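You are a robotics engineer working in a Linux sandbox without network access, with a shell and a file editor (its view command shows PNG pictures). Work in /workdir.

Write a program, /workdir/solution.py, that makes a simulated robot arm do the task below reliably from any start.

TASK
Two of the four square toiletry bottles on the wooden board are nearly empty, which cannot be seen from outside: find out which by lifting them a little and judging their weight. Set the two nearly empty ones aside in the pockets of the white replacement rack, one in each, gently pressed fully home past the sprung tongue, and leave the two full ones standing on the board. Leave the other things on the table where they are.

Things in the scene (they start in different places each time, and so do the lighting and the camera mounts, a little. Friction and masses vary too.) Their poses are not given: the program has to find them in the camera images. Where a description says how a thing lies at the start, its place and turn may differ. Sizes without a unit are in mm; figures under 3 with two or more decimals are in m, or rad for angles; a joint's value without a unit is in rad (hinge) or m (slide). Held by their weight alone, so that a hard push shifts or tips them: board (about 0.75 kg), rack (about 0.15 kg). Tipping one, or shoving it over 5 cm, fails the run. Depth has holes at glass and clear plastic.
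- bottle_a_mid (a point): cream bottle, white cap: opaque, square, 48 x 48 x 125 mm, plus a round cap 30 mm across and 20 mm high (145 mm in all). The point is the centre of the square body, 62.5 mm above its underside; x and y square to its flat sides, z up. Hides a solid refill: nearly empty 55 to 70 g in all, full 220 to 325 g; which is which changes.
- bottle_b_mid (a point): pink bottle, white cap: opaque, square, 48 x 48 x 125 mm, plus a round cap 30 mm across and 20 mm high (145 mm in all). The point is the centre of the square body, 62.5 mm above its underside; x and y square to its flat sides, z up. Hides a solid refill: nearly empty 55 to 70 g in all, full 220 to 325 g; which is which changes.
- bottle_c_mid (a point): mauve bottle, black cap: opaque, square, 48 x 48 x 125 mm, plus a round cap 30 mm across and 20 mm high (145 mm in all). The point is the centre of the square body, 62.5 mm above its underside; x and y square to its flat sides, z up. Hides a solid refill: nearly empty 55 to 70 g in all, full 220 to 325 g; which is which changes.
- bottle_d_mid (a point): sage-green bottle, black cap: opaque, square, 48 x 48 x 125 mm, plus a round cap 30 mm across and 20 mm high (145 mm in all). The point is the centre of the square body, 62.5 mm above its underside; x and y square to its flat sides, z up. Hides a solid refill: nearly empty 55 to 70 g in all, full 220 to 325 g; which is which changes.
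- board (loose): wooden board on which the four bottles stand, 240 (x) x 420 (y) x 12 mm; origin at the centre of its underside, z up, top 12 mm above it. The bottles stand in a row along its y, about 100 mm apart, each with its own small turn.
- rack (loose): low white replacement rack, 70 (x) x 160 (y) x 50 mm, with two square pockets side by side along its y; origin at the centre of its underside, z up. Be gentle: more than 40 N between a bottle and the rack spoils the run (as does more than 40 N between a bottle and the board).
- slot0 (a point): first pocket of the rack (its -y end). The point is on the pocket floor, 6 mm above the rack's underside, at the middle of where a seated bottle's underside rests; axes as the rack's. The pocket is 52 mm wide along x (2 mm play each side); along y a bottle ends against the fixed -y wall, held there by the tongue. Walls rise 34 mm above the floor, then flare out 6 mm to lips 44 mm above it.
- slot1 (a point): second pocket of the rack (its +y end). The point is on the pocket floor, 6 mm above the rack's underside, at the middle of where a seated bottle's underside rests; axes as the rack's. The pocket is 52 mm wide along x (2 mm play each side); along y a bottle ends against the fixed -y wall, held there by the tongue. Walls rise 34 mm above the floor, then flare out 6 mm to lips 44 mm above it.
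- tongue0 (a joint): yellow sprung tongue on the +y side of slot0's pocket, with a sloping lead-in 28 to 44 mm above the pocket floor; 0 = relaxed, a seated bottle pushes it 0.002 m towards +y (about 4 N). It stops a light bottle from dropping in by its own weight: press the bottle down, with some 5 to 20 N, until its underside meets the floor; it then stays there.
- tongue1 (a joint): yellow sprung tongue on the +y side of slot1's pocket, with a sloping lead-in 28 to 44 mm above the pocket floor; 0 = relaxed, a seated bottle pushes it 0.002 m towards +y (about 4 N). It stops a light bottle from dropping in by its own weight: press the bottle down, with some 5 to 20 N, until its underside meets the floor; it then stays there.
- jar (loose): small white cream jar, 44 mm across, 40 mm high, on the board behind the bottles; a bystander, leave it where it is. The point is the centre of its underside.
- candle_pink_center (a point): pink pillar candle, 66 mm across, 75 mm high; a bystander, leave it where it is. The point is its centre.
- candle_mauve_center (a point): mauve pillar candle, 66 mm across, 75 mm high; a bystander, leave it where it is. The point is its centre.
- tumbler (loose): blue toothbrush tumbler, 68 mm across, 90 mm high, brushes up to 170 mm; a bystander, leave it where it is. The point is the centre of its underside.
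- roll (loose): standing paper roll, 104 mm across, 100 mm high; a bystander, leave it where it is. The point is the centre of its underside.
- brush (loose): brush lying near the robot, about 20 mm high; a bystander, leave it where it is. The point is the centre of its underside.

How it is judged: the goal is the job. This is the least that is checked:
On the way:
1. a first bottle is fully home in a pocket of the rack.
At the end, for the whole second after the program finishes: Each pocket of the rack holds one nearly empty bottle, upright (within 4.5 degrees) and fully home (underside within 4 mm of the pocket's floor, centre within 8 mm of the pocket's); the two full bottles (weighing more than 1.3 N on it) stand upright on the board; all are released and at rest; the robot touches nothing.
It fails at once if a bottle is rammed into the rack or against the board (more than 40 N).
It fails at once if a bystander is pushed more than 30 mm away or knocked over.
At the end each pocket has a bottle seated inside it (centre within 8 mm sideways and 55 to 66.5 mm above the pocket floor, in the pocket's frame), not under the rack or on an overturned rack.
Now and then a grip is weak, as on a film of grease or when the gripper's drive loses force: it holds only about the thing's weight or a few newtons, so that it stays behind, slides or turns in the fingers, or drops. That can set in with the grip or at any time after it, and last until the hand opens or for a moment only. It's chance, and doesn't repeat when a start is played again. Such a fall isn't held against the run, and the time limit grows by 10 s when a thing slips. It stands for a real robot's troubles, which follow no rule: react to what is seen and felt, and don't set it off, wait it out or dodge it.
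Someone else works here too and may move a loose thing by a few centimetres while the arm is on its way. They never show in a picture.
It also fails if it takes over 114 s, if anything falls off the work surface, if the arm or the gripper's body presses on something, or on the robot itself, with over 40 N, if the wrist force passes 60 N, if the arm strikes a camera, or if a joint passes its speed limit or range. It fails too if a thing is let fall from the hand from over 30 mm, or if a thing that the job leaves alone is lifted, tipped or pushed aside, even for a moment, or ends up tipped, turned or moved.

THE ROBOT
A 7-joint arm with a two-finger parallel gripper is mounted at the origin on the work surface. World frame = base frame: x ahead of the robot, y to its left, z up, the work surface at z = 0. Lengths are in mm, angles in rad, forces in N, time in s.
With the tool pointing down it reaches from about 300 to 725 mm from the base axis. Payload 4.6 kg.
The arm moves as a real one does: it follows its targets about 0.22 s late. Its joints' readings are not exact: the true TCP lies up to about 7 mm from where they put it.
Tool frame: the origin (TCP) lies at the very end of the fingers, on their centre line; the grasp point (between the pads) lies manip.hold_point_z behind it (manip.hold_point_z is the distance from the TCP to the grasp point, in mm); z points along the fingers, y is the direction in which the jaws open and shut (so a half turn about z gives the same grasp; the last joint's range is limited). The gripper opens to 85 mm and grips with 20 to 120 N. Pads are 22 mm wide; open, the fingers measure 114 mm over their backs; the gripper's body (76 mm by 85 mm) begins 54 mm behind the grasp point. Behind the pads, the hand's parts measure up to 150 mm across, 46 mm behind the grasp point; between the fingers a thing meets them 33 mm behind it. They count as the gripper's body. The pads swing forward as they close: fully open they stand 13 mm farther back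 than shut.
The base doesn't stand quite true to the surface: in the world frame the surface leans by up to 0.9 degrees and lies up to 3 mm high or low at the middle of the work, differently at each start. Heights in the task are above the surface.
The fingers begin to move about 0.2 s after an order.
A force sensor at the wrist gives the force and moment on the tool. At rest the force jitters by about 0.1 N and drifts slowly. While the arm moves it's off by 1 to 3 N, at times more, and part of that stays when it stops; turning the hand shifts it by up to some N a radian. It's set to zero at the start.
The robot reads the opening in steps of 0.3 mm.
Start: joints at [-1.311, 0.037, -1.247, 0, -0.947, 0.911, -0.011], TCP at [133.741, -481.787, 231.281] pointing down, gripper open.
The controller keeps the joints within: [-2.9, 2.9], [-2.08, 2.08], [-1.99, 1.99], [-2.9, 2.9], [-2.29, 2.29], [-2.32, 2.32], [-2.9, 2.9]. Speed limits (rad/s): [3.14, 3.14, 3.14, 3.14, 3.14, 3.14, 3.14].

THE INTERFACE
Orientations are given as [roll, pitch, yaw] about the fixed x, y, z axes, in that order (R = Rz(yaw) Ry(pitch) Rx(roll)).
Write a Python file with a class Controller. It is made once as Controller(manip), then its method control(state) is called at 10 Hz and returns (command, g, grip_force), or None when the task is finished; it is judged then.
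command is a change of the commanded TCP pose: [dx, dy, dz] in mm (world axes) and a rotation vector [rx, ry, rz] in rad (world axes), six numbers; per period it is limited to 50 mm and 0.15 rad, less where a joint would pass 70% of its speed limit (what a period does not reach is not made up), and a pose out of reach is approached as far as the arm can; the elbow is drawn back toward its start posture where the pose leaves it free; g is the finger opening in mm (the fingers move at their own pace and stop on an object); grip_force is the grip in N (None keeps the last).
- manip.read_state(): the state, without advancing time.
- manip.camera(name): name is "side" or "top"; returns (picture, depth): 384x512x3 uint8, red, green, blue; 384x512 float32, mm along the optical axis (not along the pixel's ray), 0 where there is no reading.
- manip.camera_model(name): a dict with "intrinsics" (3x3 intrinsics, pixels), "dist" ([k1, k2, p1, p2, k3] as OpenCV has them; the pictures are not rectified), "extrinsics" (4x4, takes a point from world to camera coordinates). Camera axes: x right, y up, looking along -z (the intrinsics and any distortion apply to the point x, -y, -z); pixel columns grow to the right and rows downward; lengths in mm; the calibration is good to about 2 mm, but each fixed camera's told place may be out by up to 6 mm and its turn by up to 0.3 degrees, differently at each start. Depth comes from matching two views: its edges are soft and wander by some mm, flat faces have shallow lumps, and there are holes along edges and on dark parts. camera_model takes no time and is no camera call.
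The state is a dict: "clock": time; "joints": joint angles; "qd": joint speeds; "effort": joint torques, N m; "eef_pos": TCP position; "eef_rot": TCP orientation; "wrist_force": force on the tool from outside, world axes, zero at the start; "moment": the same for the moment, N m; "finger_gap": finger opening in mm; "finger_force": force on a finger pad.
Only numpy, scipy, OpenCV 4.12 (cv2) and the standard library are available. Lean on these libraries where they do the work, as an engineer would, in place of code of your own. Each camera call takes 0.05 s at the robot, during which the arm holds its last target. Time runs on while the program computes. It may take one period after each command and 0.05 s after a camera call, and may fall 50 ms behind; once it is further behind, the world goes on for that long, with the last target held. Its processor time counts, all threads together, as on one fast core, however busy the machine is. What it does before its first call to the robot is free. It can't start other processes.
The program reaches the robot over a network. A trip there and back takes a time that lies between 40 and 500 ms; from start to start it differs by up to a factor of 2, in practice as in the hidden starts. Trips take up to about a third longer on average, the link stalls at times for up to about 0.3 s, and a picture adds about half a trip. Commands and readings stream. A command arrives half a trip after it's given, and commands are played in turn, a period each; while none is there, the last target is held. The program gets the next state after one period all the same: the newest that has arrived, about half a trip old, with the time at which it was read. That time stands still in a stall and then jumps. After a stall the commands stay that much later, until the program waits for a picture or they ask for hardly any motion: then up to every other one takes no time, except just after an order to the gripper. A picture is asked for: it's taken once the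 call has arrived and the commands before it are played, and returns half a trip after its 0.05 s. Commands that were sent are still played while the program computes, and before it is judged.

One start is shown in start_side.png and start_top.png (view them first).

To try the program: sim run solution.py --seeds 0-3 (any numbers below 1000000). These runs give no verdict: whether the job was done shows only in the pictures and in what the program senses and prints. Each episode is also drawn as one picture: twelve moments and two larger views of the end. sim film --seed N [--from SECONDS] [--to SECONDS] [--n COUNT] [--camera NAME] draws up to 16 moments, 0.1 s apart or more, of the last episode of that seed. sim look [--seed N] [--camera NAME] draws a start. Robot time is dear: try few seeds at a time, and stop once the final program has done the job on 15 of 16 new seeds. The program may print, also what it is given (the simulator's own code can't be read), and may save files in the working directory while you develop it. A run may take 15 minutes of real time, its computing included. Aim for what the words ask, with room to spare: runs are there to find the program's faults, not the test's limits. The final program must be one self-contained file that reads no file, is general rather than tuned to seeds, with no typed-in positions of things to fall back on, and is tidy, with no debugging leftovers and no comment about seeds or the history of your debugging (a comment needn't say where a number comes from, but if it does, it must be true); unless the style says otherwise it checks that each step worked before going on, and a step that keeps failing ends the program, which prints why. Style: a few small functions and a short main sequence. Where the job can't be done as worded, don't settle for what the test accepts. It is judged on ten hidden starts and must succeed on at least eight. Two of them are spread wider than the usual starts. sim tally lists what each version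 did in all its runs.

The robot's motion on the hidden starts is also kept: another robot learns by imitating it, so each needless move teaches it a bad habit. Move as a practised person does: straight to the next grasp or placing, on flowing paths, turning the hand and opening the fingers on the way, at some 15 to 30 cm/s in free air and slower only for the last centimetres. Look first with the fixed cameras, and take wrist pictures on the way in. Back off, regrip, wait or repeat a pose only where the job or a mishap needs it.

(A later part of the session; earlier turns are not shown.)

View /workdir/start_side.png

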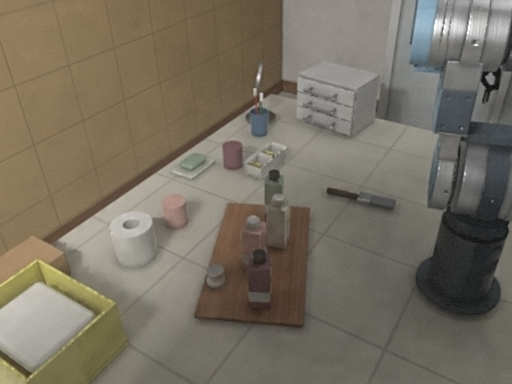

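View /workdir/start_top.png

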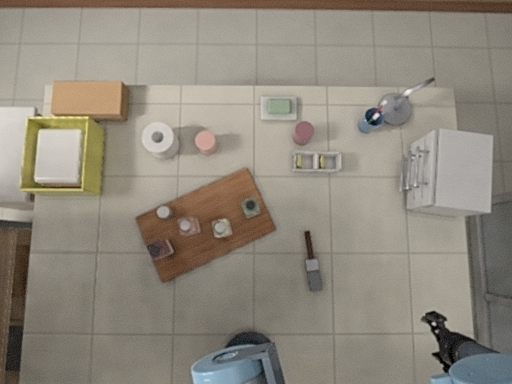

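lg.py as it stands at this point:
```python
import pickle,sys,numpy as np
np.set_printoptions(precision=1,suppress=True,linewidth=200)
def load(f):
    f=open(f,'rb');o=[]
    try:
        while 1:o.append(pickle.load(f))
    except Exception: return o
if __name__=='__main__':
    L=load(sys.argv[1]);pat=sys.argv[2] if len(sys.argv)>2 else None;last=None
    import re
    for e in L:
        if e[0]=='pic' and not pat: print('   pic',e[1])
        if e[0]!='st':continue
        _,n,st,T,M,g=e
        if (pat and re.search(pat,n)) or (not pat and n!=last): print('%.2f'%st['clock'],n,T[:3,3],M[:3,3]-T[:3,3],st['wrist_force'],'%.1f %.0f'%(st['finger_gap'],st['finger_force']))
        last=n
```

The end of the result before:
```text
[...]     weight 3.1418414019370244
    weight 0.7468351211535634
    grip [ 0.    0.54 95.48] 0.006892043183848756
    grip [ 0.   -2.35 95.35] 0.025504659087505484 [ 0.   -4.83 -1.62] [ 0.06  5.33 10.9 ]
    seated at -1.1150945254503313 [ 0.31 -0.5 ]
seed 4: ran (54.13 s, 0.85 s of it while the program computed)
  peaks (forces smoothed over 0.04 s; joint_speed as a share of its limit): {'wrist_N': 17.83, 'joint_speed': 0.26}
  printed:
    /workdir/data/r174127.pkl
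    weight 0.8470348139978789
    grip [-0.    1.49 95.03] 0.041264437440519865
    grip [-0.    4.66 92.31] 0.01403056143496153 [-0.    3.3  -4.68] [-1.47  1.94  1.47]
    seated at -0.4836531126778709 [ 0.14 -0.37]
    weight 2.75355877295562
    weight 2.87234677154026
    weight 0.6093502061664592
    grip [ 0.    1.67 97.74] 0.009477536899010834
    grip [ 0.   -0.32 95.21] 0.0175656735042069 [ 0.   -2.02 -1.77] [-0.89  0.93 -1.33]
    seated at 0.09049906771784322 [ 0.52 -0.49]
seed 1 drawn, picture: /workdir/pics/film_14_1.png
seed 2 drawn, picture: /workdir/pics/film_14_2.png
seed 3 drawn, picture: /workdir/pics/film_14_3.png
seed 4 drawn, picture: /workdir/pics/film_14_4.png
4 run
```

View /workdir/pics/film_14_2.png

```bash
cd /workdir; python3 lg.py data/r166773.pkl;python3 lg.py data/r166773.pkl 'push_home'; python3 lg.py data/r173490.pkl;python3 lg.py data/r173490.pkl 'push_home' | head -80
```

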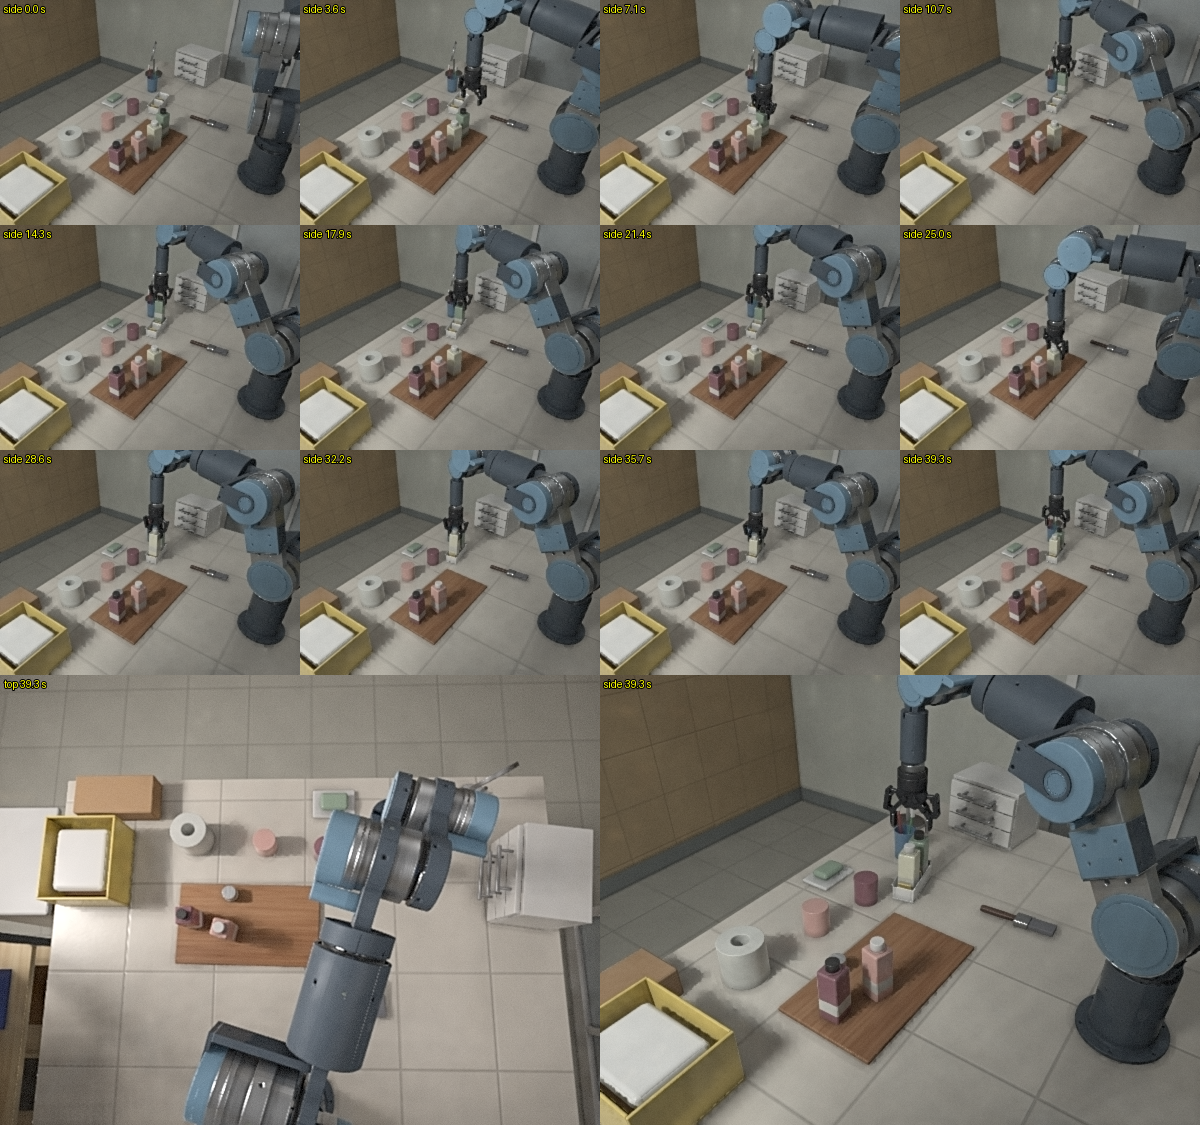

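```text
   pic top
   pic side
0.00 reach/travel/move [ 138.6 -474.3  237. ] [-3.1 -4.6  0.6] [0. 0. 0.] 85.4 0
3.56 reach/look/hold [472.5  14.3 177. ] [-27.1 -40.8   4.9] [ 0.5  0.3 -0.4] 84.9 0
   pic side
3.87 reach/move [472.2  16.7 181. ] [-0.5 -0.5  3.5] [-0.2 -0.4  0.5] 84.9 0
5.37 weigh/shut/settle/until/hold [473.   14.7 109. ] [ 0.1 -0.1 17. ] [-0.5 -0.  -0.6] 84.9 0
5.77 weigh/shut/feel/hold [473.   14.7 109. ] [ 0.  -0.3  1.2] [-0.3 -0.8  0.3] 84.9 0
6.27 weigh/shut/until/hold [473.   14.7 109. ] [ 0.1 -0.3  0.3] [-0.1 -0.6  0.2] 70.5 0
6.46 weigh/move [473.   14.7 110.7] [ 0.3 -0.3 -1.4] [-2.1 -1.  12.6] 48.1 19
6.97 weigh/settle/until/hold [473.   14.7 121. ] [  0.   -0.2 -10. ] [-0.2 -0.6 -0.8] 48.1 21
7.37 weigh/feel/hold [473.   14.7 121. ] [ 0.1 -0.1 -0.5] [-0.5 -0.3 -0.6] 48.1 21
   pic side
7.77 insert/carry/move [474.3  12.5 123.9] [-1.3  2.1 -2.7] [-0.5 -0.3 -1. ] 47.5 30
9.84 insert/look/hold [ 629.8 -243.3  175. ] [-20.   33.    1.1] [ 0.3 -0.9 -0.8] 47.5 26
   pic side
10.14 insert/move [ 633.2 -241.5  176.9] [-2.4  0.7 -0.8] [ 0.1 -0.4 -0.8] 47.5 26
11.26 insert/look/hold [ 646.3 -245.1  183.9] [-9.3  2.3 -4.7] [-0.1 -0.1 -0.6] 47.5 26
   pic side
11.56 insert/move [ 644.5 -247.4  178.8] [-0.5 -0.4  2.2] [ 0.1 -0.1 -0.6] 47.5 26
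12.55 insert/push_home/press [ 647.8 -245.   160.9] [-2.3 -2.4 12.8] [ 0.1 -0.7 -0.7] 47.5 26
19.65 insert/push_home/release/until/hold [ 647.8 -245.   107.1] [ 0.1 -0.2  1.7] [-2.8  3.2 13.3] 47.5 28
20.15 reach/travel/move [ 647.8 -245.   111. ] [-0.  -0.3 -3.9] [ 0.  -0.2 -0.3] 63.0 0
22.45 reach/look/hold [455.  112.4 177. ] [ 19.  -33.2   1.7] [-1.1 -0.3 -0. ] 84.9 0
   pic side
22.75 reach/move [457.6 112.4 174.4] [ 0.6 -0.5  3.6] [-0.9 -0.4  0.1] 84.9 0
24.07 weigh/shut/settle/until/hold [454.8 112.4 109. ] [ 0.2 -0.2 20.4] [-0.5 -0.8 -0.7] 84.9 0
24.57 weigh/shut/feel/hold [454.8 112.4 109. ] [ 0.1 -0.2  0.9] [-0.4 -0.5  0.2] 84.9 0
25.07 weigh/shut/until/hold [454.8 112.4 109. ] [ 0.2 -0.2  0.2] [-0.7 -0.7  0.2] 76.1 0
25.27 weigh/move [454.8 112.4 110.7] [ 0.4 -0.2 -1.5] [ 2.7 -1.2  6.5] 48.3 20
25.77 weigh/settle/until/hold [454.8 112.4 121. ] [ -0.3  -0.3 -10.9] [-0.3 -0.6 -0.8] 48.3 20
26.17 weigh/feel/hold [454.8 112.4 121. ] [ 0.1 -0.1 -0.8] [-0.3 -0.8 -1. ] 48.3 20
   pic side
26.56 insert/carry/move [456.2 110.2 123.9] [-1.4  2.  -2.8] [-0.5 -0.7 -0.7] 48.3 20
28.73 insert/look/hold [ 633.4 -170.   175. ] [-24.3  38.5   0.9] [ 1.2 -0.1 -0.3] 48.3 20
   pic side
29.02 insert/move [ 632.1 -168.1  174.9] [-0.3  0.   2.4] [ 0.1 -0.6 -0.8] 48.3 20
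30.16 insert/push_home/press [ 632.5 -165.7  152. ] [-0.3 -1.8 11.7] [-0.7 -0.1 -0.2] 48.3 20
35.66 insert/push_home/release/until/hold [ 632.5 -165.7  103.8] [ 0.6 -0.2  1.6] [ 0.   1.9 11.2] 48.1 20
36.15 move [ 632.5 -165.7  106.4] [ 0.1 -0.1 -2.3] [-0.1  0.2 -0.1] 58.7 0
37.26 look/hold [ 632.5 -165.7  193.8] [  0.3  -0.3 -28.2] [ 0.2 -0.1 -0.1] 84.9 0
   pic side
37.56  [ 631.4 -167.3  192.6] [-0.3 -0.3  0.1] [-0.2 -0.   0.2] 84.9 0
12.55 insert/push_home/press [ 647.8 -245.   160.9] [-2.3 -2.4 12.8] [ 0.1 -0.7 -0.7] 47.5 26
12.65 insert/push_home/press [ 647.8 -245.   160.9] [-1.5 -1.5  8. ] [-0.  -0.3 -0.3] 47.5 26
12.75 insert/push_home/press [ 647.8 -245.   160.1] [-0.9 -0.8  5. ] [ 0.4 -0.  -0.5] 47.5 26
12.85 insert/push_home/press [ 647.8 -245.   158.9] [-0.4 -0.4  4. ] [-0.1  0.2 -0.3] 47.5 26
12.95 insert/push_home/press [ 647.8 -245.   157.6] [-0.1 -0.3  4.3] [ 0.1 -0.5 -0.5] 47.5 26
13.05 insert/push_home/press [ 647.8 -245.   156.5] [-0.  -0.2  5. ] [ 0.1  0.  -0.5] 47.5 26
13.15 insert/push_home/press [ 647.8 -245.   155.9] [ 0.  -0.2  5. ] [ 0.2 -0.1 -0.4] 47.5 26
13.25 insert/push_home/press [ 647.8 -245.   155. ] [ 0.  -0.1  5. ] [-0.2  0.2 -0.1] 47.5 26
13.34 insert/push_home/press [ 647.8 -245.   153.9] [ 0.  -0.1  5. ] [ 0.  -0.3 -0.6] 47.5 26
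13.44 insert/push_home/press [ 647.8 -245.   152.7] [ 0.  -0.1  5. ] [-0.  -0.2 -0.7] 47.5 26
13.55 insert/push_home/press [ 647.8 -245.   151.6] [-0.  -0.1  5. ] [-0.1 -0.2 -0.7] 47.5 26
13.64 insert/push_home/press [ 647.8 -245.   150.8] [-0.  -0.1  5. ] [ 0.1 -0.2 -0.5] 47.5 26
13.75 insert/push_home/press [ 647.8 -245.   149.7] [-0.  -0.1  5. ] [ 0.  -0.1 -0.5] 47.5 26
13.84 insert/push_home/press [ 647.8 -245.   148.8] [ 0.  -0.1  5. ] [ 0.1 -0.2 -0.6] 47.5 26
13.95 insert/push_home/press [ 647.8 -245.   147.7] [ 0.  -0.1  5. ] [-0.  -0.1 -0.6] 47.5 26
14.05 insert/push_home/press [ 647.8 -245.   146.8] [ 0.1 -0.1  5. ] [ 0.3 -0.1 -0.3] 47.5 26
14.15 insert/push_home/press [ 647.8 -245.   145.9] [ 0.2 -0.2  5. ] [ 0.2 -0.7  0.2] 47.5 26
14.25 insert/push_home/press [ 647.8 -245.   145.1] [ 0.3 -0.2  5. ] [ 0.3 -0.9  0.5] 47.5 26
14.35 insert/push_home/press [ 647.8 -245.   144.1] [ 0.2 -0.2  5. ] [ 0.1 -1.1  0.6] 47.5 26
14.45 insert/push_home/press [ 647.8 -245.   143.1] [ 0.2 -0.3  5. ] [ 0.3 -1.   0.6] 47.5 26
14.55 insert/push_home/press [ 647.8 -245.   142.2] [ 0.2 -0.3  5. ] [-0.  -1.   0.3] 47.5 26
14.65 insert/push_home/press [ 647.8 -245.   141.3] [ 0.3 -0.3  5. ] [ 0.2 -1.1  0.8] 47.5 26
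14.75 insert/push_home/press [ 647.8 -245.   140.4] [ 0.3 -0.3  5. ] [ 0.4 -1.3  0.8] 47.5 26
14.85 insert/push_home/press [ 647.8 -245.   139.9] [ 0.3 -0.3  4.6] [ 0.1 -1.1  0.5] 47.5 26
14.95 insert/push_home/press [ 647.8 -245.   137.4] [ 0.2 -0.3  6.1] [ 0.  -1.1  0.8] 47.5 26
15.05 insert/push_home/press [ 647.8 -245.   134.9] [ 0.1 -0.2  7.7] [ 0.1 -1.1  1. ] 47.5 27
15.15 insert/push_home/press [ 647.8 -245.   132.4] [ 0.1 -0.3  9.4] [ 0.  -0.9  1. ] 47.5 27
15.25 insert/push_home/press [ 647.8 -245.   131. ] [ 0.1 -0.3 10. ] [-0.1 -1.   0.7] 47.5 27
15.35 insert/push_home/press [ 647.8 -245.   129.6] [ 0.2 -0.3 10. ] [-0.2 -1.   1. ] 47.5 27
15.45 insert/push_home/press [ 647.8 -245.   127.6] [ 0.2 -0.3 10. ] [ 0.1 -1.7  5.1] 47.5 27
15.55 insert/push_home/press [ 647.8 -245.   125.5] [ 0.2 -0.3 10. ] [-0.3 -2.3 10.3] 47.5 28
15.65 insert/push_home/press [ 647.8 -245.   123.2] [ 0.1 -0.2 10. ] [ 0.5 -0.7  2.1] 47.5 27
15.75 insert/push_home/press [ 647.8 -245.   121.3] [ 0.  -0.2 10. ] [-0.  -0.7  2.3] 47.5 27
15.85 insert/push_home/press [ 647.8 -245.   119.6] [ 0.  -0.2 10. ] [-0.1 -0.6  2.5] 47.5 27
15.94 insert/push_home/press [ 647.8 -245.   117.8] [ 0.  -0.2 10. ] [ 0.4 -0.2  2.6] 47.5 27
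16.05 insert/push_home/press [ 647.8 -245.   116.9] [ 0.  -0.1  8.6] [-0.  -0.4  2.5] 47.5 27
16.15 insert/push_home/press [ 647.8 -245.   116.9] [ 0.  -0.1  6.6] [-0.2 -0.4  2.4] 47.5 27
16.24 insert/push_home/press [ 647.8 -245.   116.9] [ 0.  -0.1  4.8] [ 0.2 -0.2  2.6] 47.5 27
16.35 insert/push_home/press [ 647.8 -245.   116.9] [ 0.  -0.1  2.9] [0.4 0.2 2.9] 47.5 27
16.45 insert/push_home/press [ 647.8 -245.   116.6] [-0.  -0.1  1.8] [-0.1  0.3  2.5] 47.5 27
16.55 insert/push_home/press [ 647.8 -245.   116.2] [-0.  -0.1  1.5] [0.1 0.3 2.8] 47.5 27
16.65 insert/push_home/press [ 647.8 -245.   115.7] [-0.  -0.1  1.7] [-0.3  0.6  2.9] 47.5 27
16.75 insert/push_home/press [ 647.8 -245.   115.4] [ 0.  -0.1  1.8] [-0.4  0.7  3. ] 47.5 27
16.85 insert/push_home/press [ 647.8 -245.   115.3] [ 0.  -0.1  1.8] [-0.3  0.6  3.2] 47.5 27
16.95 insert/push_home/press [ 647.8 -245.   114.9] [ 0.  -0.1  1.8] [-0.2  0.8  3. ] 47.5 27
17.04 insert/push_home/press [ 647.8 -245.   114.6] [ 0.  -0.1  1.8] [-0.1  0.9  3.1] 47.5 27
17.14 insert/push_home/press [ 647.8 -245.   114.2] [ 0.  -0.1  1.8] [-0.   1.2  3.1] 47.5 27
17.25 insert/push_home/press [ 647.8 -245.   113.9] [ 0.  -0.1  1.8] [-0.1  1.2  3.1] 47.5 27
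17.35 insert/push_home/press [ 647.8 -245.   113.7] [ 0.  -0.1  1.8] [-0.1  1.5  3.2] 47.5 27
17.45 insert/push_home/press [ 647.8 -245.   113.3] [ 0.  -0.2  1.8] [-0.2  1.3  3.1] 47.5 27
17.55 insert/push_home/press [ 647.8 -245.   113. ] [ 0.  -0.1  1.8] [-0.3  1.4  3.1] 47.5 27
17.65 insert/push_home/press [ 647.8 -245.   112.7] [ 0.  -0.2  1.8] [-0.1  1.2  3.3] 47.5 27
17.75 insert/push_home/press [ 647.8 -245.   112.4] [ 0.  -0.2  1.8] [-0.4  1.7  3.1] 47.5 27
17.84 insert/push_home/press [ 647.8 -245.   112.1] [-0.  -0.2  1.8] [-0.3  1.9  3.5] 47.5 27
17.94 insert/push_home/press [ 647.8 -245.   111.8] [-0.  -0.2  1.8] [-0.3  1.7  3.4] 47.5 27
18.05 insert/push_home/press [ 647.8 -245.   111.4] [ 0.  -0.2  1.8] [-0.3  1.8  3.6] 47.5 27
18.15 insert/push_home/press [ 647.8 -245.   111.1] [ 0.  -0.2  1.8] [-0.4  1.7  3.1] 47.5 27
18.25 insert/push_home/press [ 647.8 -245.   110.8] [-0.  -0.2  1.8] [-0.3  1.8  3.6] 47.5 27
18.35 insert/push_home/press [ 647.8 -245.   110.5] [ 0.  -0.2  1.8] [-0.2  1.5  3.3] 47.5 27
18.45 insert/push_home/press [ 647.8 -245.   110.2] [ 0.  -0.2  1.8] [-0.3  1.9  3.5] 47.5 27
18.55 insert/push_home/press [ 647.8 -245.   109.9] [ 0.  -0.2  1.8] [-0.5  2.   3.1] 47.5 27
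18.65 insert/push_home/press [ 647.8 -245.   109.5] [ 0.  -0.2  1.8] [-0.3  1.9  3.4] 47.5 27
18.75 insert/push_home/press [ 647.8 -245.   109.2] [ 0.  -0.2  1.8] [-0.3  1.6  3.4] 47.5 27
18.85 insert/push_home/press [ 647.8 -245.   108.9] [ 0.  -0.2  1.8] [-0.2  1.8  3.3] 47.5 27
18.95 insert/push_home/press [ 647.8 -245.   108.6] [ 0.  -0.2  1.8] [-0.3  2.1  3.3] 47.5 27
18.97 insert/push_home/press [ 647.8 -245.   108.5] [ 0.  -0.2  1.8] [-0.2  2.1  3.2] 47.5 27
19.15 insert/push_home/press [ 647.8 -245.   108.1] [ 0.  -0.2  1.7] [-0.4  1.7  3.5] 47.5 27
19.25 insert/push_home/press [ 647.8 -245.   107.7] [ 0.  -0.2  1.8] [-0.4  1.8  3.4] 47.5 27
19.35 insert/push_home/press [ 647.8 -245.   107.5] [ 0.  -0.2  1.8] [-0.4  1.7  3.4] 47.5 27
19.45 insert/push_home/press [ 647.8 -245.   107.3] [ 0.  -0.2  1.8] [-0.2  1.8  3.4] 47.5 27
19.55 insert/push_home/press [ 647.8 -245.   107.1] [ 0.  -0.2  1.8] [-1.5  2.5  8. ] 47.5 27
19.65 insert/push_home/release/until/hold [ 647.8 -245.   107.1] [ 0.1 -0.2  1.7] [-2.8  3.2 13.3] 47.5 28
19.75 insert/push_home/release/until/hold [ 647.8 -245.   107.1] [ 0.1 -0.3  1.7] [-4.   3.6 17. ] 47.5 28
19.84 insert/push_home/release/until/hold [ 647.8 -245.   107.1] [ 0.1 -0.3  1.7] [-4.8  4.1 20.7] 47.5 29
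19.95 insert/push_home/release/until/hold [ 647.8 -245.   107.1] [ 0.1 -0.3  1.7] [-5.5  4.5 23.5] 47.5 29
20.04 insert/push_home/release/until/hold [ 647.8 -245.   107.1] [ 0.2 -0.3  1.6] [-1.6  0.8  2.7] 48.1 2
30.16 insert/push_home/press [ 632.5 -165.7  152. ] [-0.3 -1.8 11.7] [-0.7 -0.1 -0.2] 48.3 20
30.26 insert/push_home/press [ 632.5 -165.7  152. ] [-0.2 -1.1  7.1] [ 0.  -0.1 -0.8] 48.3 20
30.36 insert/push_home/press [ 632.5 -165.7  150.8] [-0.1 -0.6  5. ] [-0.3 -0.3 -0.6] 48.3 20
30.46 insert/push_home/press [ 632.5 -165.7  149.5] [-0.  -0.4  4.4] [-0.4 -0.2 -0.8] 48.3 20
30.56 insert/push_home/press [ 632.5 -165.7  148.2] [ 0.1 -0.3  4.8] [-0.  -0.2 -0.6] 48.3 20
30.66 insert/push_home/press [ 632.5 -165.7  147.6] [ 0.1 -0.2  5. ] [-0.2 -0.1 -0.4] 48.3 20
30.76 insert/push_home/press [ 632.5 -165.7  146.9] [ 0.1 -0.2  5. ] [ 0.1 -0.  -0.5] 48.3 20
30.86 insert/push_home/press [ 632.5 -165.7  145.8] [ 0.1 -0.2  5. ] [-0.3 -0.3 -0.4] 48.3 20
30.96 insert/push_home/press [ 632.5 -165.7  144.7] [ 0.  -0.2  5. ] [-0.3 -0.3 -0.4] 48.3 20
31.06 insert/push_home/press [ 632.5 -165.7  143.7] [-0.  -0.2  5. ] [ 0.1 -0.2 -0.7] 48.3 20
31.16 insert/push_home/press [ 632.5 -165.7  142.9] [ 0.  -0.1  5. ] [-0.  -0.1 -0.5] 48.3 20
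31.26 insert/push_home/press [ 632.5 -165.7  142. ] [ 0.  -0.2  5. ] [ 0.  -0.2 -0.6] 48.3 20
31.36 insert/push_home/press [ 632.5 -165.7  140.9] [ 0.  -0.2  5. ] [-0.  -0.4 -0.5] 48.3 20
31.46 insert/push_home/press [ 632.5 -165.7  139.9] [ 0.  -0.1  5. ] [-0.1 -0.2 -0.6] 48.3 20
31.56 insert/push_home/press [ 632.5 -165.7  139. ] [ 0.  -0.1  5. ] [-0.1 -0.1 -0.6] 48.3 20
31.65 insert/push_home/press [ 632.5 -165.7  138.2] [ 0.  -0.1  5. ] [ 0.3 -0.2 -0.4] 48.3 20
31.75 insert/push_home/press [ 632.5 -165.7  137.2] [ 0.  -0.1  5. ] [ 0.3 -0.7 -0.6] 48.3 20
31.86 insert/push_home/press [ 632.5 -165.7  136.1] [ 0.  -0.1  5. ] [ 0.   0.1 -0.5] 48.3 20
31.96 insert/push_home/press [ 632.5 -165.7  135.1] [ 0.  -0.1  5. ] [-0.1  0.2 -0.8] 48.3 20
32.05 insert/push_home/press [ 632.5 -165.7  134.3] [ 0.  -0.1  5. ] [-0.2 -0.1 -0.7] 48.3 20
32.15 insert/push_home/press [ 632.5 -165.7  133.4] [ 0.1 -0.2  5. ] [-0.2 -0.4  0.4] 48.3 20
32.25 insert/push_home/press [ 632.5 -165.7  132.6] [ 0.1 -0.2  5. ] [-0.6 -1.   2.4] 48.3 20
32.36 insert/push_home/press [ 632.5 -165.7  131.7] [ 0.2 -0.2  5. ] [-0.4 -1.   4.1] 48.3 20
32.46 insert/push_home/press [ 632.5 -165.7  131. ] [ 0.3 -0.2  4.7] [-0.3 -0.9  4.3] 48.3 20
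32.48 insert/push_home/press [ 632.5 -165.7  128.5] [ 0.2 -0.3  7. ] [-0.1 -1.   4.4] 48.3 20
32.66 insert/push_home/press [ 632.5 -165.7  126. ] [ 0.2 -0.2  7.8] [ 0.2 -1.3  5.1] 48.3 20
32.75 insert/push_home/press [ 632.5 -165.7  123.5] [ 0.2 -0.2  9.5] [ 0.2 -1.4  5.6] 48.3 20
32.86 insert/push_home/press [ 632.5 -165.7  122.3] [ 0.2 -0.2 10. ] [-0.4  0.3  1. ] 48.3 20
32.96 insert/push_home/press [ 632.5 -165.7  120.3] [-0.1 -0.1 10. ] [-0.2 -0.6  1.8] 48.3 21
33.06 insert/push_home/press [ 632.5 -165.7  118.3] [-0.1 -0.1 10. ] [-0.1 -0.7  2. ] 48.3 21
33.16 insert/push_home/press [ 632.5 -165.7  116.1] [-0.1 -0.1 10. ] [-0.1 -0.7  1.9] 48.3 21
33.26 insert/push_home/press [ 632.5 -165.7  114.2] [-0.1 -0.1 10. ] [-0.1 -0.3  2.3] 48.3 21
33.35 insert/push_home/press [ 632.5 -165.7  112.6] [-0.  -0.1 10. ] [ 0.2 -0.2  2.2] 48.3 21
33.46 insert/push_home/press [ 632.5 -165.7  110.5] [ 0.  -0.1 10. ] [-0.  -0.1  2.4] 48.3 21
33.56 insert/push_home/press [ 632.5 -165.7  108.5] [ 0.  -0.1 10. ] [-0.   0.   2.3] 48.3 21
33.66 insert/push_home/press [ 632.5 -165.7  108. ] [ 0.  -0.1  8.5] [0.  0.  2.5] 48.3 21
33.76 insert/push_home/press [ 632.5 -165.7  108. ] [ 0.  -0.1  6.6] [-0.4 -0.2  2.3] 48.3 21
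33.86 insert/push_home/press [ 632.5 -165.7  108. ] [ 0.  -0.1  4.8] [-0.6  0.3  2.3] 48.3 21
33.95 insert/push_home/press [ 632.5 -165.7  108. ] [ 0.  -0.1  3. ] [-0.2 -0.1  2.4] 48.3 21
34.06 insert/push_home/press [ 632.5 -165.7  107.6] [-0.  -0.1  1.8] [0.1 0.3 2.5] 48.3 21
34.16 insert/push_home/press [ 632.5 -165.7  107.2] [-0.  -0.2  1.6] [-0.3  0.6  2.2] 48.3 21
34.26 insert/push_home/press [ 632.5 -165.7  106.7] [ 0.  -0.2  1.8] [-0.4  0.7  2.5] 48.3 21
34.36 insert/push_home/press [ 632.5 -165.7  106.5] [ 0.1 -0.2  1.8] [-0.9  0.6  2.6] 48.3 20
34.46 insert/push_home/press [ 632.5 -165.7  106.4] [ 0.1 -0.2  1.8] [-0.9  0.6  2.6] 48.3 20
34.47 insert/push_home/press [ 632.5 -165.7  106.3] [ 0.1 -0.2  1.8] [-0.8  0.9  2.6] 48.3 20
34.65 insert/push_home/press [ 632.5 -165.7  105.9] [ 0.2 -0.3  1.6] [-0.5  0.8  2.5] 48.3 21
34.76 insert/push_home/press [ 632.5 -165.7  105.4] [ 0.2 -0.3  1.7] [-0.7  1.1  2.5] 48.3 21
34.86 insert/push_home/press [ 632.5 -165.7  105.1] [ 0.3 -0.3  1.8] [-0.5  0.9  2.5] 48.3 21
34.96 insert/push_home/press [ 632.5 -165.7  105. ] [ 0.3 -0.3  1.8] [-0.4  1.   2.6] 48.3 21
35.05 insert/push_home/press [ 632.5 -165.7  104.8] [ 0.2 -0.3  1.8] [-0.3  0.9  2.5] 48.3 21
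35.16 insert/push_home/press [ 632.5 -165.7  104.4] [ 0.2 -0.3  1.8] [-0.2  0.6  2.4] 48.3 21
35.26 insert/push_home/press [ 632.5 -165.7  104.1] [ 0.2 -0.2  1.8] [0.1 1.  5. ] 48.3 21
35.36 insert/push_home/press [ 632.5 -165.7  104. ] [ 0.2 -0.2  1.8] [-0.7  1.6  7.6] 48.3 21
35.45 insert/push_home/press [ 632.5 -165.7  103.9] [ 0.4 -0.2  1.8] [0.1 1.4 7.5] 48.3 20
35.56 insert/push_home/press [ 632.5 -165.7  103.8] [ 0.5 -0.2  1.8] [-0.1  1.7  7. ] 48.3 20
35.66 insert/push_home/release/until/hold [ 632.5 -165.7  103.8] [ 0.6 -0.2  1.6] [ 0.   1.9 11.2] 48.1 20
35.76 insert/push_home/release/until/hold [ 632.5 -165.7  103.8] [ 0.8 -0.2  1.5] [ 0.7  1.5 11. ] 48.1 20
35.86 insert/push_home/release/until/hold [ 632.5 -165.7  103.8] [ 0.9 -0.3  1.4] [ 1.3  1.6 12.4] 48.1 20
35.96 insert/push_home/release/until/hold [ 632.5 -165.7  103.8] [ 0.9 -0.3  1.4] [ 0.9  1.6 12.3] 48.1 20
36.05 insert/push_home/release/until/hold [ 632.5 -165.7  103.8] [ 1.  -0.3  1.4] [ 0.4  1.8 13.1] 48.1 20
   pic top
   pic side
0.00 reach/travel/move [ 141.4 -477.6  235.3] [-3.7 -4.2  0.5] [0. 0. 0.] 85.4 0
4.13 reach/look/hold [595.4  35.3 177. ] [-45.5 -51.6   6.2] [ 0.6  0.1 -0.7] 84.9 0
   pic side
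4.43 reach/move [594.8  37.8 182.7] [-0.5 -0.3  3.6] [-0.2  0.4  0.2] 84.9 0
6.02 weigh/shut/settle/until/hold [595.2  35.2 109. ] [ 0.1 -0.1 23.6] [-0.3 -0.1 -0.6] 84.9 0
6.51 weigh/shut/feel/hold [595.2  35.2 109. ] [ 0.1 -0.2  1.2] [-0.1  0.   0.2] 84.9 0
7.01 weigh/shut/until/hold [595.2  35.2 109. ] [ 0.2 -0.3  0.3] [-0.2  0.1 -0.2] 80.6 0
7.22 weigh/move [595.2  35.2 110.7] [ 0.3 -0.2 -1.4] [-0.3 -0.  -0.1] 51.0 0
7.72 weigh/settle/until/hold [595.2  35.2 121. ] [  0.6  -0.2 -11.6] [ 0.1 -0.2  3.9] 49.4 19
8.22 weigh/feel/hold [595.2  35.2 121. ] [ 0.1 -0.3 -0.8] [-0.3 -0.  -1. ] 49.4 20
   pic side
8.61 insert/carry/move [594.4  32.8 123.9] [ 0.9  2.1 -2.8] [-0.1 -0.1 -1.2] 49.4 20
11.25 insert/look/hold [ 456.5 -349.9  175. ] [16.8 46.2  1.1] [-0.6  0.3 -0.8] 49.4 20
   pic side
11.55 insert/move [ 455.1 -347.   175.4] [ 1.5 -2.   0.3] [-0.2 -0.5 -0.7] 49.4 20
12.81 insert/look/hold [ 445.1 -329.6  175. ] [  8.4 -15.4   0.7] [ 0.1 -0.1 -0.6] 49.4 20
   pic side
13.11 insert/move [ 445.3 -330.   173.3] [ 0.2 -0.4  2.2] [-0.1 -0.3 -1. ] 49.4 20
14.19 insert/push_home/press [ 445.2 -328.5  152. ] [-0.3 -1.1 18.5] [ 0.  -0.1 -0.7] 49.4 20
21.58 insert/push_home/release/until/hold [ 445.1 -328.6   99.9] [ 0.1 -0.2  1.8] [-2.1 -0.6 11.8] 48.1 22
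22.19 reach/travel/move [ 445.1 -328.6  103.8] [-0.3  0.2 -4. ] [-0.  -0.  -0.1] 68.4 0
24.79 reach/look/hold [602.9 136.5 177. ] [-19.9 -59.2   1.1] [-0.2  0.4  0.2] 84.9 0
   pic side
25.09 reach/move [602.1 134.6 172. ] [-0.3 -1.   3.6] [ 0.6  0.4 -0.3] 84.9 0
26.52 weigh/shut/settle/until/hold [603.  136.4 109. ] [-0.  -0.3 24.9] [-0.7 -0.4 -0.1] 84.9 0
27.02 weigh/shut/feel/hold [603.  136.4 109. ] [ 0.  -0.2  1.2] [-0. -0. -0.] 84.9 0
27.50 weigh/shut/until/hold [603.  136.4 109. ] [ 0.2 -0.1  0.3] [ 0.2  0.1 -0.5] 81.7 0
27.72 weigh/move [603.  136.4 110.7] [ 0.3 -0.1 -1.4] [ 0.1 -0.3  0. ] 51.0 0
28.21 weigh/settle/until/hold [603.  136.4 121. ] [  0.1  -0.2 -11.5] [ 0.2 -0.4 -3.4] 48.1 21
28.61 weigh/feel/hold [603.  136.4 121. ] [ 0.  -0.2 -1.3] [ 0.3 -0.1 -3.2] 48.1 21
29.02 set_down/move [603.  136.4 120.2] [ 0.  -0.2  1. ] [ 0.2  0.1 -3.2] 48.1 21
29.68 set_down/until/hold [603.  136.4 109. ] [-0.1 -0.2 10. ] [ 0.3  0.1 -3.1] 48.1 21
30.01 set_down/press [603.  136.4 109. ] [-0.1 -0.2  2.4] [ 0.2 -0.2 -2.9] 48.1 21
30.52 set_down/release/until/hold [603.  136.4 107.9] [ 0.1 -0.2  1.5] [-0.3 -0.2 -0.5] 48.1 21
31.12 reach/travel/move [603.  136.4 111.8] [ 0.2 -0.1 -3.6] [-0.1 -0.2 -0.1] 68.1 0
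32.31 reach/look/hold [552.3 234.5 177. ] [ 27.7 -51.1  -2.7] [ 0.9 -0.3  0.6] 84.9 0
   pic side
32.62 reach/move [554.7 235.9 174.9] [ 0.5 -0.5  3.5] [ 0.3 -0.3 -0.2] 84.9 0
34.09 weigh/shut/settle/until/hold [552.9 235.1 109. ] [ 0.1  0.2 28.1] [ 0.3 -0.5 -0.3] 84.9 0
34.60 weigh/shut/feel/hold [552.9 235.1 109. ] [ 0.  -0.2  1.4] [ 0.3  0.  -0. ] 84.9 0
35.10 weigh/shut/until/hold [552.9 235.1 109. ] [ 0.1 -0.2  0.3] [-0.1 -0.1  0. ] 79.6 0
35.30 weigh/move [552.9 235.1 110.7] [ 0.1 -0.2 -1.4] [0.6 0.1 0.2] 51.0 0
35.80 weigh/settle/until/hold [552.9 235.1 121. ] [ -0.1  -0.3 -11.4] [ 0.2 -0.1 -0.9] 48.6 20
36.19 weigh/feel/hold [552.9 235.1 121. ] [ 0.1 -0.3 -1.2] [ 0.1  0.2 -0.6] 48.6 20
   pic side
36.60 insert/carry/move [550.  234.  123.3] [ 3.   0.7 -2.2] [ 0.  -0.  -0.8] 48.6 20
39.62 insert/look/hold [ 431.2 -249.8  175. ] [-2.  57.8  0.4] [ 0.   0.  -1.1] 48.6 20
   pic side
39.91 insert/move [ 430.5 -246.8  174.9] [-0.2  0.5  2.2] [-0.2 -0.1 -0.9] 48.6 20
41.10 insert/push_home/press [ 432.4 -249.4  152. ] [-1.2  1.6 16.7] [-0.  -0.2 -0.3] 48.6 20
48.61 insert/push_home/release/until/hold [ 432.4 -249.4  100.2] [ 0.3 -0.3  1.7] [ 0.2  3.1 10.1] 48.3 19
49.21 move [ 432.4 -249.4  102.8] [ 0.  -0.  -2.5] [ 0.3 -0.  -0.1] 64.9 0
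50.31 look/hold [ 432.4 -249.4  190.2] [  0.3  -0.4 -36. ] [ 0.   0.3 -0.2] 84.9 0
   pic side
50.61  [ 432.6 -251.3  189.1] [-0.1 -0.2 -0.1] [-0.1  0.2  0.4] 84.9 0
14.19 insert/push_home/press [ 445.2 -328.5  152. ] [-0.3 -1.1 18.5] [ 0.  -0.1 -0.7] 49.4 20
14.29 insert/push_home/press [ 445.2 -328.5  152. ] [-0.1 -1.  14.2] [ 0.3  0.1 -0.8] 49.4 20
14.38 insert/push_home/press [ 445.2 -328.5  152. ] [-0.  -0.7  9.6] [ 0.1  0.1 -0.5] 49.4 20
14.49 insert/push_home/press [ 445.2 -328.5  151.9] [-0.1 -0.4  5. ] [ 0.3  0.2 -0.9] 49.4 20
14.59 insert/push_home/press [ 445.2 -328.5  150.7] [-0.1 -0.2  3.6] [-0.  -0.1 -0.9] 49.4 20
14.69 insert/push_home/press [ 445.2 -328.5  149.4] [-0.  -0.2  3.7] [-0.1 -0.1 -0.8] 49.4 20
14.78 insert/push_home/press [ 445.2 -328.5  148.2] [ 0.  -0.2  4.5] [-0.1 -0.2 -0.9] 49.4 20
14.89 insert/push_home/press [ 445.2 -328.5  147.4] [ 0.  -0.2  5. ] [-0.2  0.1 -0.7] 49.4 20
14.97 insert/push_home/press [ 445.2 -328.5  147.2] [ 0.1 -0.2  5. ] [-0.2 -0.1 -0.6] 49.4 20
15.09 insert/push_home/press [ 445.2 -328.5  146.3] [ 0.1 -0.2  5. ] [ 0.  -0.2 -0.7] 49.4 20
15.18 insert/push_home/press [ 445.2 -328.5  145.3] [ 0.  -0.2  5. ] [ 0.1  0.1 -0.5] 49.4 20
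15.29 insert/push_home/press [ 445.2 -328.5  144.1] [ 0.  -0.2  5. ] [-0.1 -0.3 -0.5] 49.4 20
15.39 insert/push_home/press [ 445.2 -328.5  143.3] [-0.  -0.2  5. ] [ 0.2  0.1 -0.7] 49.4 20
15.49 insert/push_home/press [ 445.2 -328.5  142.6] [ 0.  -0.2  5. ] [-0.  -0.2 -0.8] 49.4 20
15.59 insert/push_home/press [ 445.2 -328.5  141.9] [ 0.  -0.2  5. ] [-0.  -0.3 -0.8] 49.4 20
15.69 insert/push_home/press [ 445.2 -328.5  141. ] [ 0.  -0.2  5. ] [ 0.2 -0.1 -0.6] 49.4 20
15.79 insert/push_home/press [ 445.2 -328.5  139.9] [ 0.  -0.2  5. ] [ 0.3  0.  -0.7] 49.4 20
15.89 insert/push_home/press [ 445.2 -328.5  139.1] [ 0.  -0.2  5. ] [ 0.3 -0.3 -0.7] 49.4 20
15.98 insert/push_home/press [ 445.2 -328.5  138.4] [ 0.  -0.2  5. ] [ 0.3 -0.5 -0.6] 49.4 20
16.09 insert/push_home/press [ 445.2 -328.5  137.6] [ 0.  -0.2  5. ] [-0.2 -0.1 -0.9] 49.4 20
16.19 insert/push_home/press [ 445.2 -328.5  136.7] [ 0.  -0.2  5. ] [ 0.  -0.3 -0.7] 49.4 20
16.28 insert/push_home/press [ 445.2 -328.5  135.9] [ 0.  -0.2  5. ] [-0.1 -0.3  0. ] 49.4 20
16.39 insert/push_home/press [ 445.2 -328.5  134.9] [-0.1 -0.2  5. ] [-1.2 -0.8  1.5] 49.4 20
16.49 insert/push_home/press [ 445.2 -328.5  134.3] [-0.  -0.4  5. ] [-2.  -1.4  3.5] 49.4 19
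16.59 insert/push_home/press [ 445.2 -328.5  133.5] [-0.  -0.5  5. ] [-1.5 -0.9  1.9] 49.4 20
16.68 insert/push_home/press [ 445.2 -328.5  132.7] [-0.  -0.4  5. ] [-2.8 -2.5  5.8] 49.4 19
16.79 insert/push_home/press [ 445.2 -328.6  131.7] [-0.  -0.4  5. ] [-3.  -2.2  6.3] 49.1 19
16.89 insert/push_home/press [ 445.1 -328.6  131. ] [-0.  -0.3  4.8] [-3.4 -2.1  5.6] 48.9 19
16.98 insert/push_home/press [ 445.1 -328.6  128.5] [ 0.1 -0.4  6.8] [-2.4 -1.7  7.6] 48.9 19
17.08 insert/push_home/press [ 445.1 -328.6  126. ] [ 0.1 -0.4  8.5] [-1.4 -0.5  3. ] 48.6 20
17.19 insert/push_home/press [ 445.1 -328.6  123.5] [ 0.  -0.4 10. ] [-2.  -1.7  5.7] 48.6 20
17.29 insert/push_home/press [ 445.1 -328.6  122.7] [ 0.  -0.4 10. ] [-2.2 -2.   5.4] 48.6 20
17.39 insert/push_home/press [ 445.1 -328.6  121.7] [ 0.1 -0.4 10. ] [-0.4 -0.5  5.8] 48.6 19
17.49 insert/push_home/press [ 445.1 -328.6  120. ] [ 0.1 -0.5 10. ] [-1.  -0.5  6.3] 48.6 19
17.58 insert/push_home/press [ 445.1 -328.6  118.4] [ 0.6 -0.8 10. ] [-0.5 -1.7  9.9] 48.1 19
17.68 insert/push_home/press [ 445.1 -328.6  115.9] [ 0.2 -0.5  9.8] [ 0.6 -1.2  2.4] 48.1 21
17.79 insert/push_home/press [ 445.1 -328.6  113.9] [ 0.  -0.4 10. ] [ 0.3 -1.   2.2] 48.1 21
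17.89 insert/push_home/press [ 445.1 -328.6  112.6] [ 0.  -0.4 10. ] [ 0.1 -1.4  2.2] 48.1 21
17.99 insert/push_home/press [ 445.1 -328.6  111.2] [-0.  -0.4 10. ] [ 0.3 -1.3  2.1] 48.1 21
18.09 insert/push_home/press [ 445.1 -328.6  109.5] [ 0.  -0.3 10. ] [-0.  -1.4  2.5] 48.1 21
18.19 insert/push_home/press [ 445.1 -328.6  108. ] [ 0.  -0.3  9.4] [ 0.7 -2.   2.2] 48.1 21
18.29 insert/push_home/press [ 445.1 -328.6  108. ] [-0.  -0.3  7.5] [ 0.5 -1.1  2.3] 48.1 21
18.39 insert/push_home/press [ 445.1 -328.6  108. ] [-0.  -0.3  5.8] [ 0.2 -1.8  2.4] 48.1 21
18.49 insert/push_home/press [ 445.1 -328.6  108. ] [ 0.  -0.3  4.3] [ 0.4 -1.7  2.4] 48.1 21
18.59 insert/push_home/press [ 445.1 -328.6  108. ] [ 0.  -0.2  2.7] [ 0.4 -1.4  2.3] 48.1 21
18.69 insert/push_home/press [ 445.1 -328.6  107.6] [ 0.  -0.2  1.8] [ 0.1 -1.3  2. ] 48.1 21
18.79 insert/push_home/press [ 445.1 -328.6  107.1] [ 0.  -0.2  1.6] [ 0.3 -1.3  2.1] 48.1 21
18.89 insert/push_home/press [ 445.1 -328.6  106.7] [ 0.  -0.2  1.8] [ 0.3 -1.4  2.2] 48.1 21
18.99 insert/push_home/press [ 445.1 -328.6  106.5] [ 0.  -0.2  1.8] [ 0.4 -1.4  2.4] 48.1 21
19.08 insert/push_home/press [ 445.1 -328.6  106.4] [ 0.  -0.2  1.8] [ 0.  -1.7  2.3] 48.1 21
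19.19 insert/push_home/press [ 445.1 -328.6  106.2] [ 0.  -0.2  1.8] [ 0.  -1.5  2.2] 48.1 21
19.29 insert/push_home/press [ 445.1 -328.6  105.8] [ 0.  -0.2  1.8] [ 0.2 -1.7  2.2] 48.1 21
19.39 insert/push_home/press [ 445.1 -328.6  105.4] [ 0.  -0.2  1.8] [ 0.4 -1.6  2.2] 48.1 21
19.49 insert/push_home/press [ 445.1 -328.6  105.2] [ 0.  -0.2  1.8] [ 0.2 -1.6  2.4] 48.1 21
19.59 insert/push_home/press [ 445.1 -328.6  105. ] [ 0.  -0.2  1.8] [ 0.5 -1.5  2.4] 48.1 21
19.69 insert/push_home/press [ 445.1 -328.6  104.7] [ 0.  -0.2  1.8] [ 0.4 -1.6  2.3] 48.1 21
19.79 insert/push_home/press [ 445.1 -328.6  104.4] [ 0.  -0.2  1.8] [ 0.4 -1.9  2.5] 48.1 21
19.89 insert/push_home/press [ 445.1 -328.6  104.1] [ 0.  -0.2  1.8] [ 0.3 -1.9  2.3] 48.1 21
19.99 insert/push_home/press [ 445.1 -328.6  103.8] [ 0.  -0.2  1.8] [ 0.3 -1.5  2.3] 48.1 21
20.09 insert/push_home/press [ 445.1 -328.6  103.5] [ 0.  -0.2  1.8] [ 0.2 -1.5  2.4] 48.1 21
20.19 insert/push_home/press [ 445.1 -328.6  103.3] [ 0.  -0.2  1.8] [ 0.3 -1.6  2.3] 48.1 21
20.29 insert/push_home/press [ 445.1 -328.6  103. ] [ 0.  -0.2  1.8] [ 0.2 -1.5  2.1] 48.1 21
20.38 insert/push_home/press [ 445.1 -328.6  102.7] [ 0.  -0.2  1.8] [ 0.2 -1.6  2. ] 48.1 21
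20.49 insert/push_home/press [ 445.1 -328.6  102.4] [ 0.  -0.2  1.8] [ 0.3 -1.7  2.4] 48.1 21
20.59 insert/push_home/press [ 445.1 -328.6  102.2] [ 0.  -0.2  1.8] [ 0.5 -1.6  2.2] 48.1 21
20.69 insert/push_home/press [ 445.1 -328.6  101.9] [ 0.  -0.2  1.8] [ 0.3 -1.7  2.1] 48.1 21
20.79 insert/push_home/press [ 445.1 -328.6  101.6] [ 0.  -0.2  1.8] [ 0.3 -1.8  2. ] 48.1 21
20.89 insert/push_home/press [ 445.1 -328.6  101.3] [ 0.  -0.2  1.8] [ 0.3 -1.7  2.3] 48.1 21
20.99 insert/push_home/press [ 445.1 -328.6  101.1] [ 0.  -0.2  1.8] [ 0.2 -1.5  2.3] 48.1 21
21.08 insert/push_home/press [ 445.1 -328.6  100.8] [ 0.  -0.2  1.8] [ 0.1 -1.5  2.2] 48.1 21
21.19 insert/push_home/press [ 445.1 -328.6  100.5] [ 0.  -0.2  1.8] [ 0.4 -1.2  2. ] 48.1 21
21.29 insert/push_home/press [ 445.1 -328.6  100.2] [ 0.  -0.2  1.8] [-0.  -1.8  2.2] 48.1 21
21.39 insert/push_home/press [ 445.1 -328.6   99.9] [ 0.  -0.2  1.8] [ 0.3 -1.8  2.3] 48.1 21
21.49 insert/push_home/press [ 445.1 -328.6   99.9] [ 0.1 -0.2  1.8] [-1.2 -1.1  7.8] 48.1 22
21.58 insert/push_home/release/until/hold [ 445.1 -328.6   99.9] [ 0.1 -0.2  1.8] [-2.1 -0.6 11.8] 48.1 22
21.69 insert/push_home/release/until/hold [ 445.1 -328.6   99.9] [ 0.1 -0.2  1.7] [-3.6  0.2 16.3] 48.1 22
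21.79 insert/push_home/release/until/hold [ 445.1 -328.6   99.9] [ 0.2 -0.3  1.7] [-4.7  0.6 19.5] 48.1 22
21.89 insert/push_home/release/until/hold [ 445.1 -328.6   99.9] [ 0.2 -0.3  1.7] [-6.1 -0.6 22.7] 48.1 22
21.99 insert/push_home/release/until/hold [ 445.1 -328.6   99.9] [ 0.2 -0.3  1.6] [-7.   0.  24.6] 48.1 22
22.09 insert/push_home/release/until/hold [ 445.1 -328.6   99.9] [ 0.2 -0.2  0.8] [ 0.2 -0.4 -0.3] 53.9 0
```

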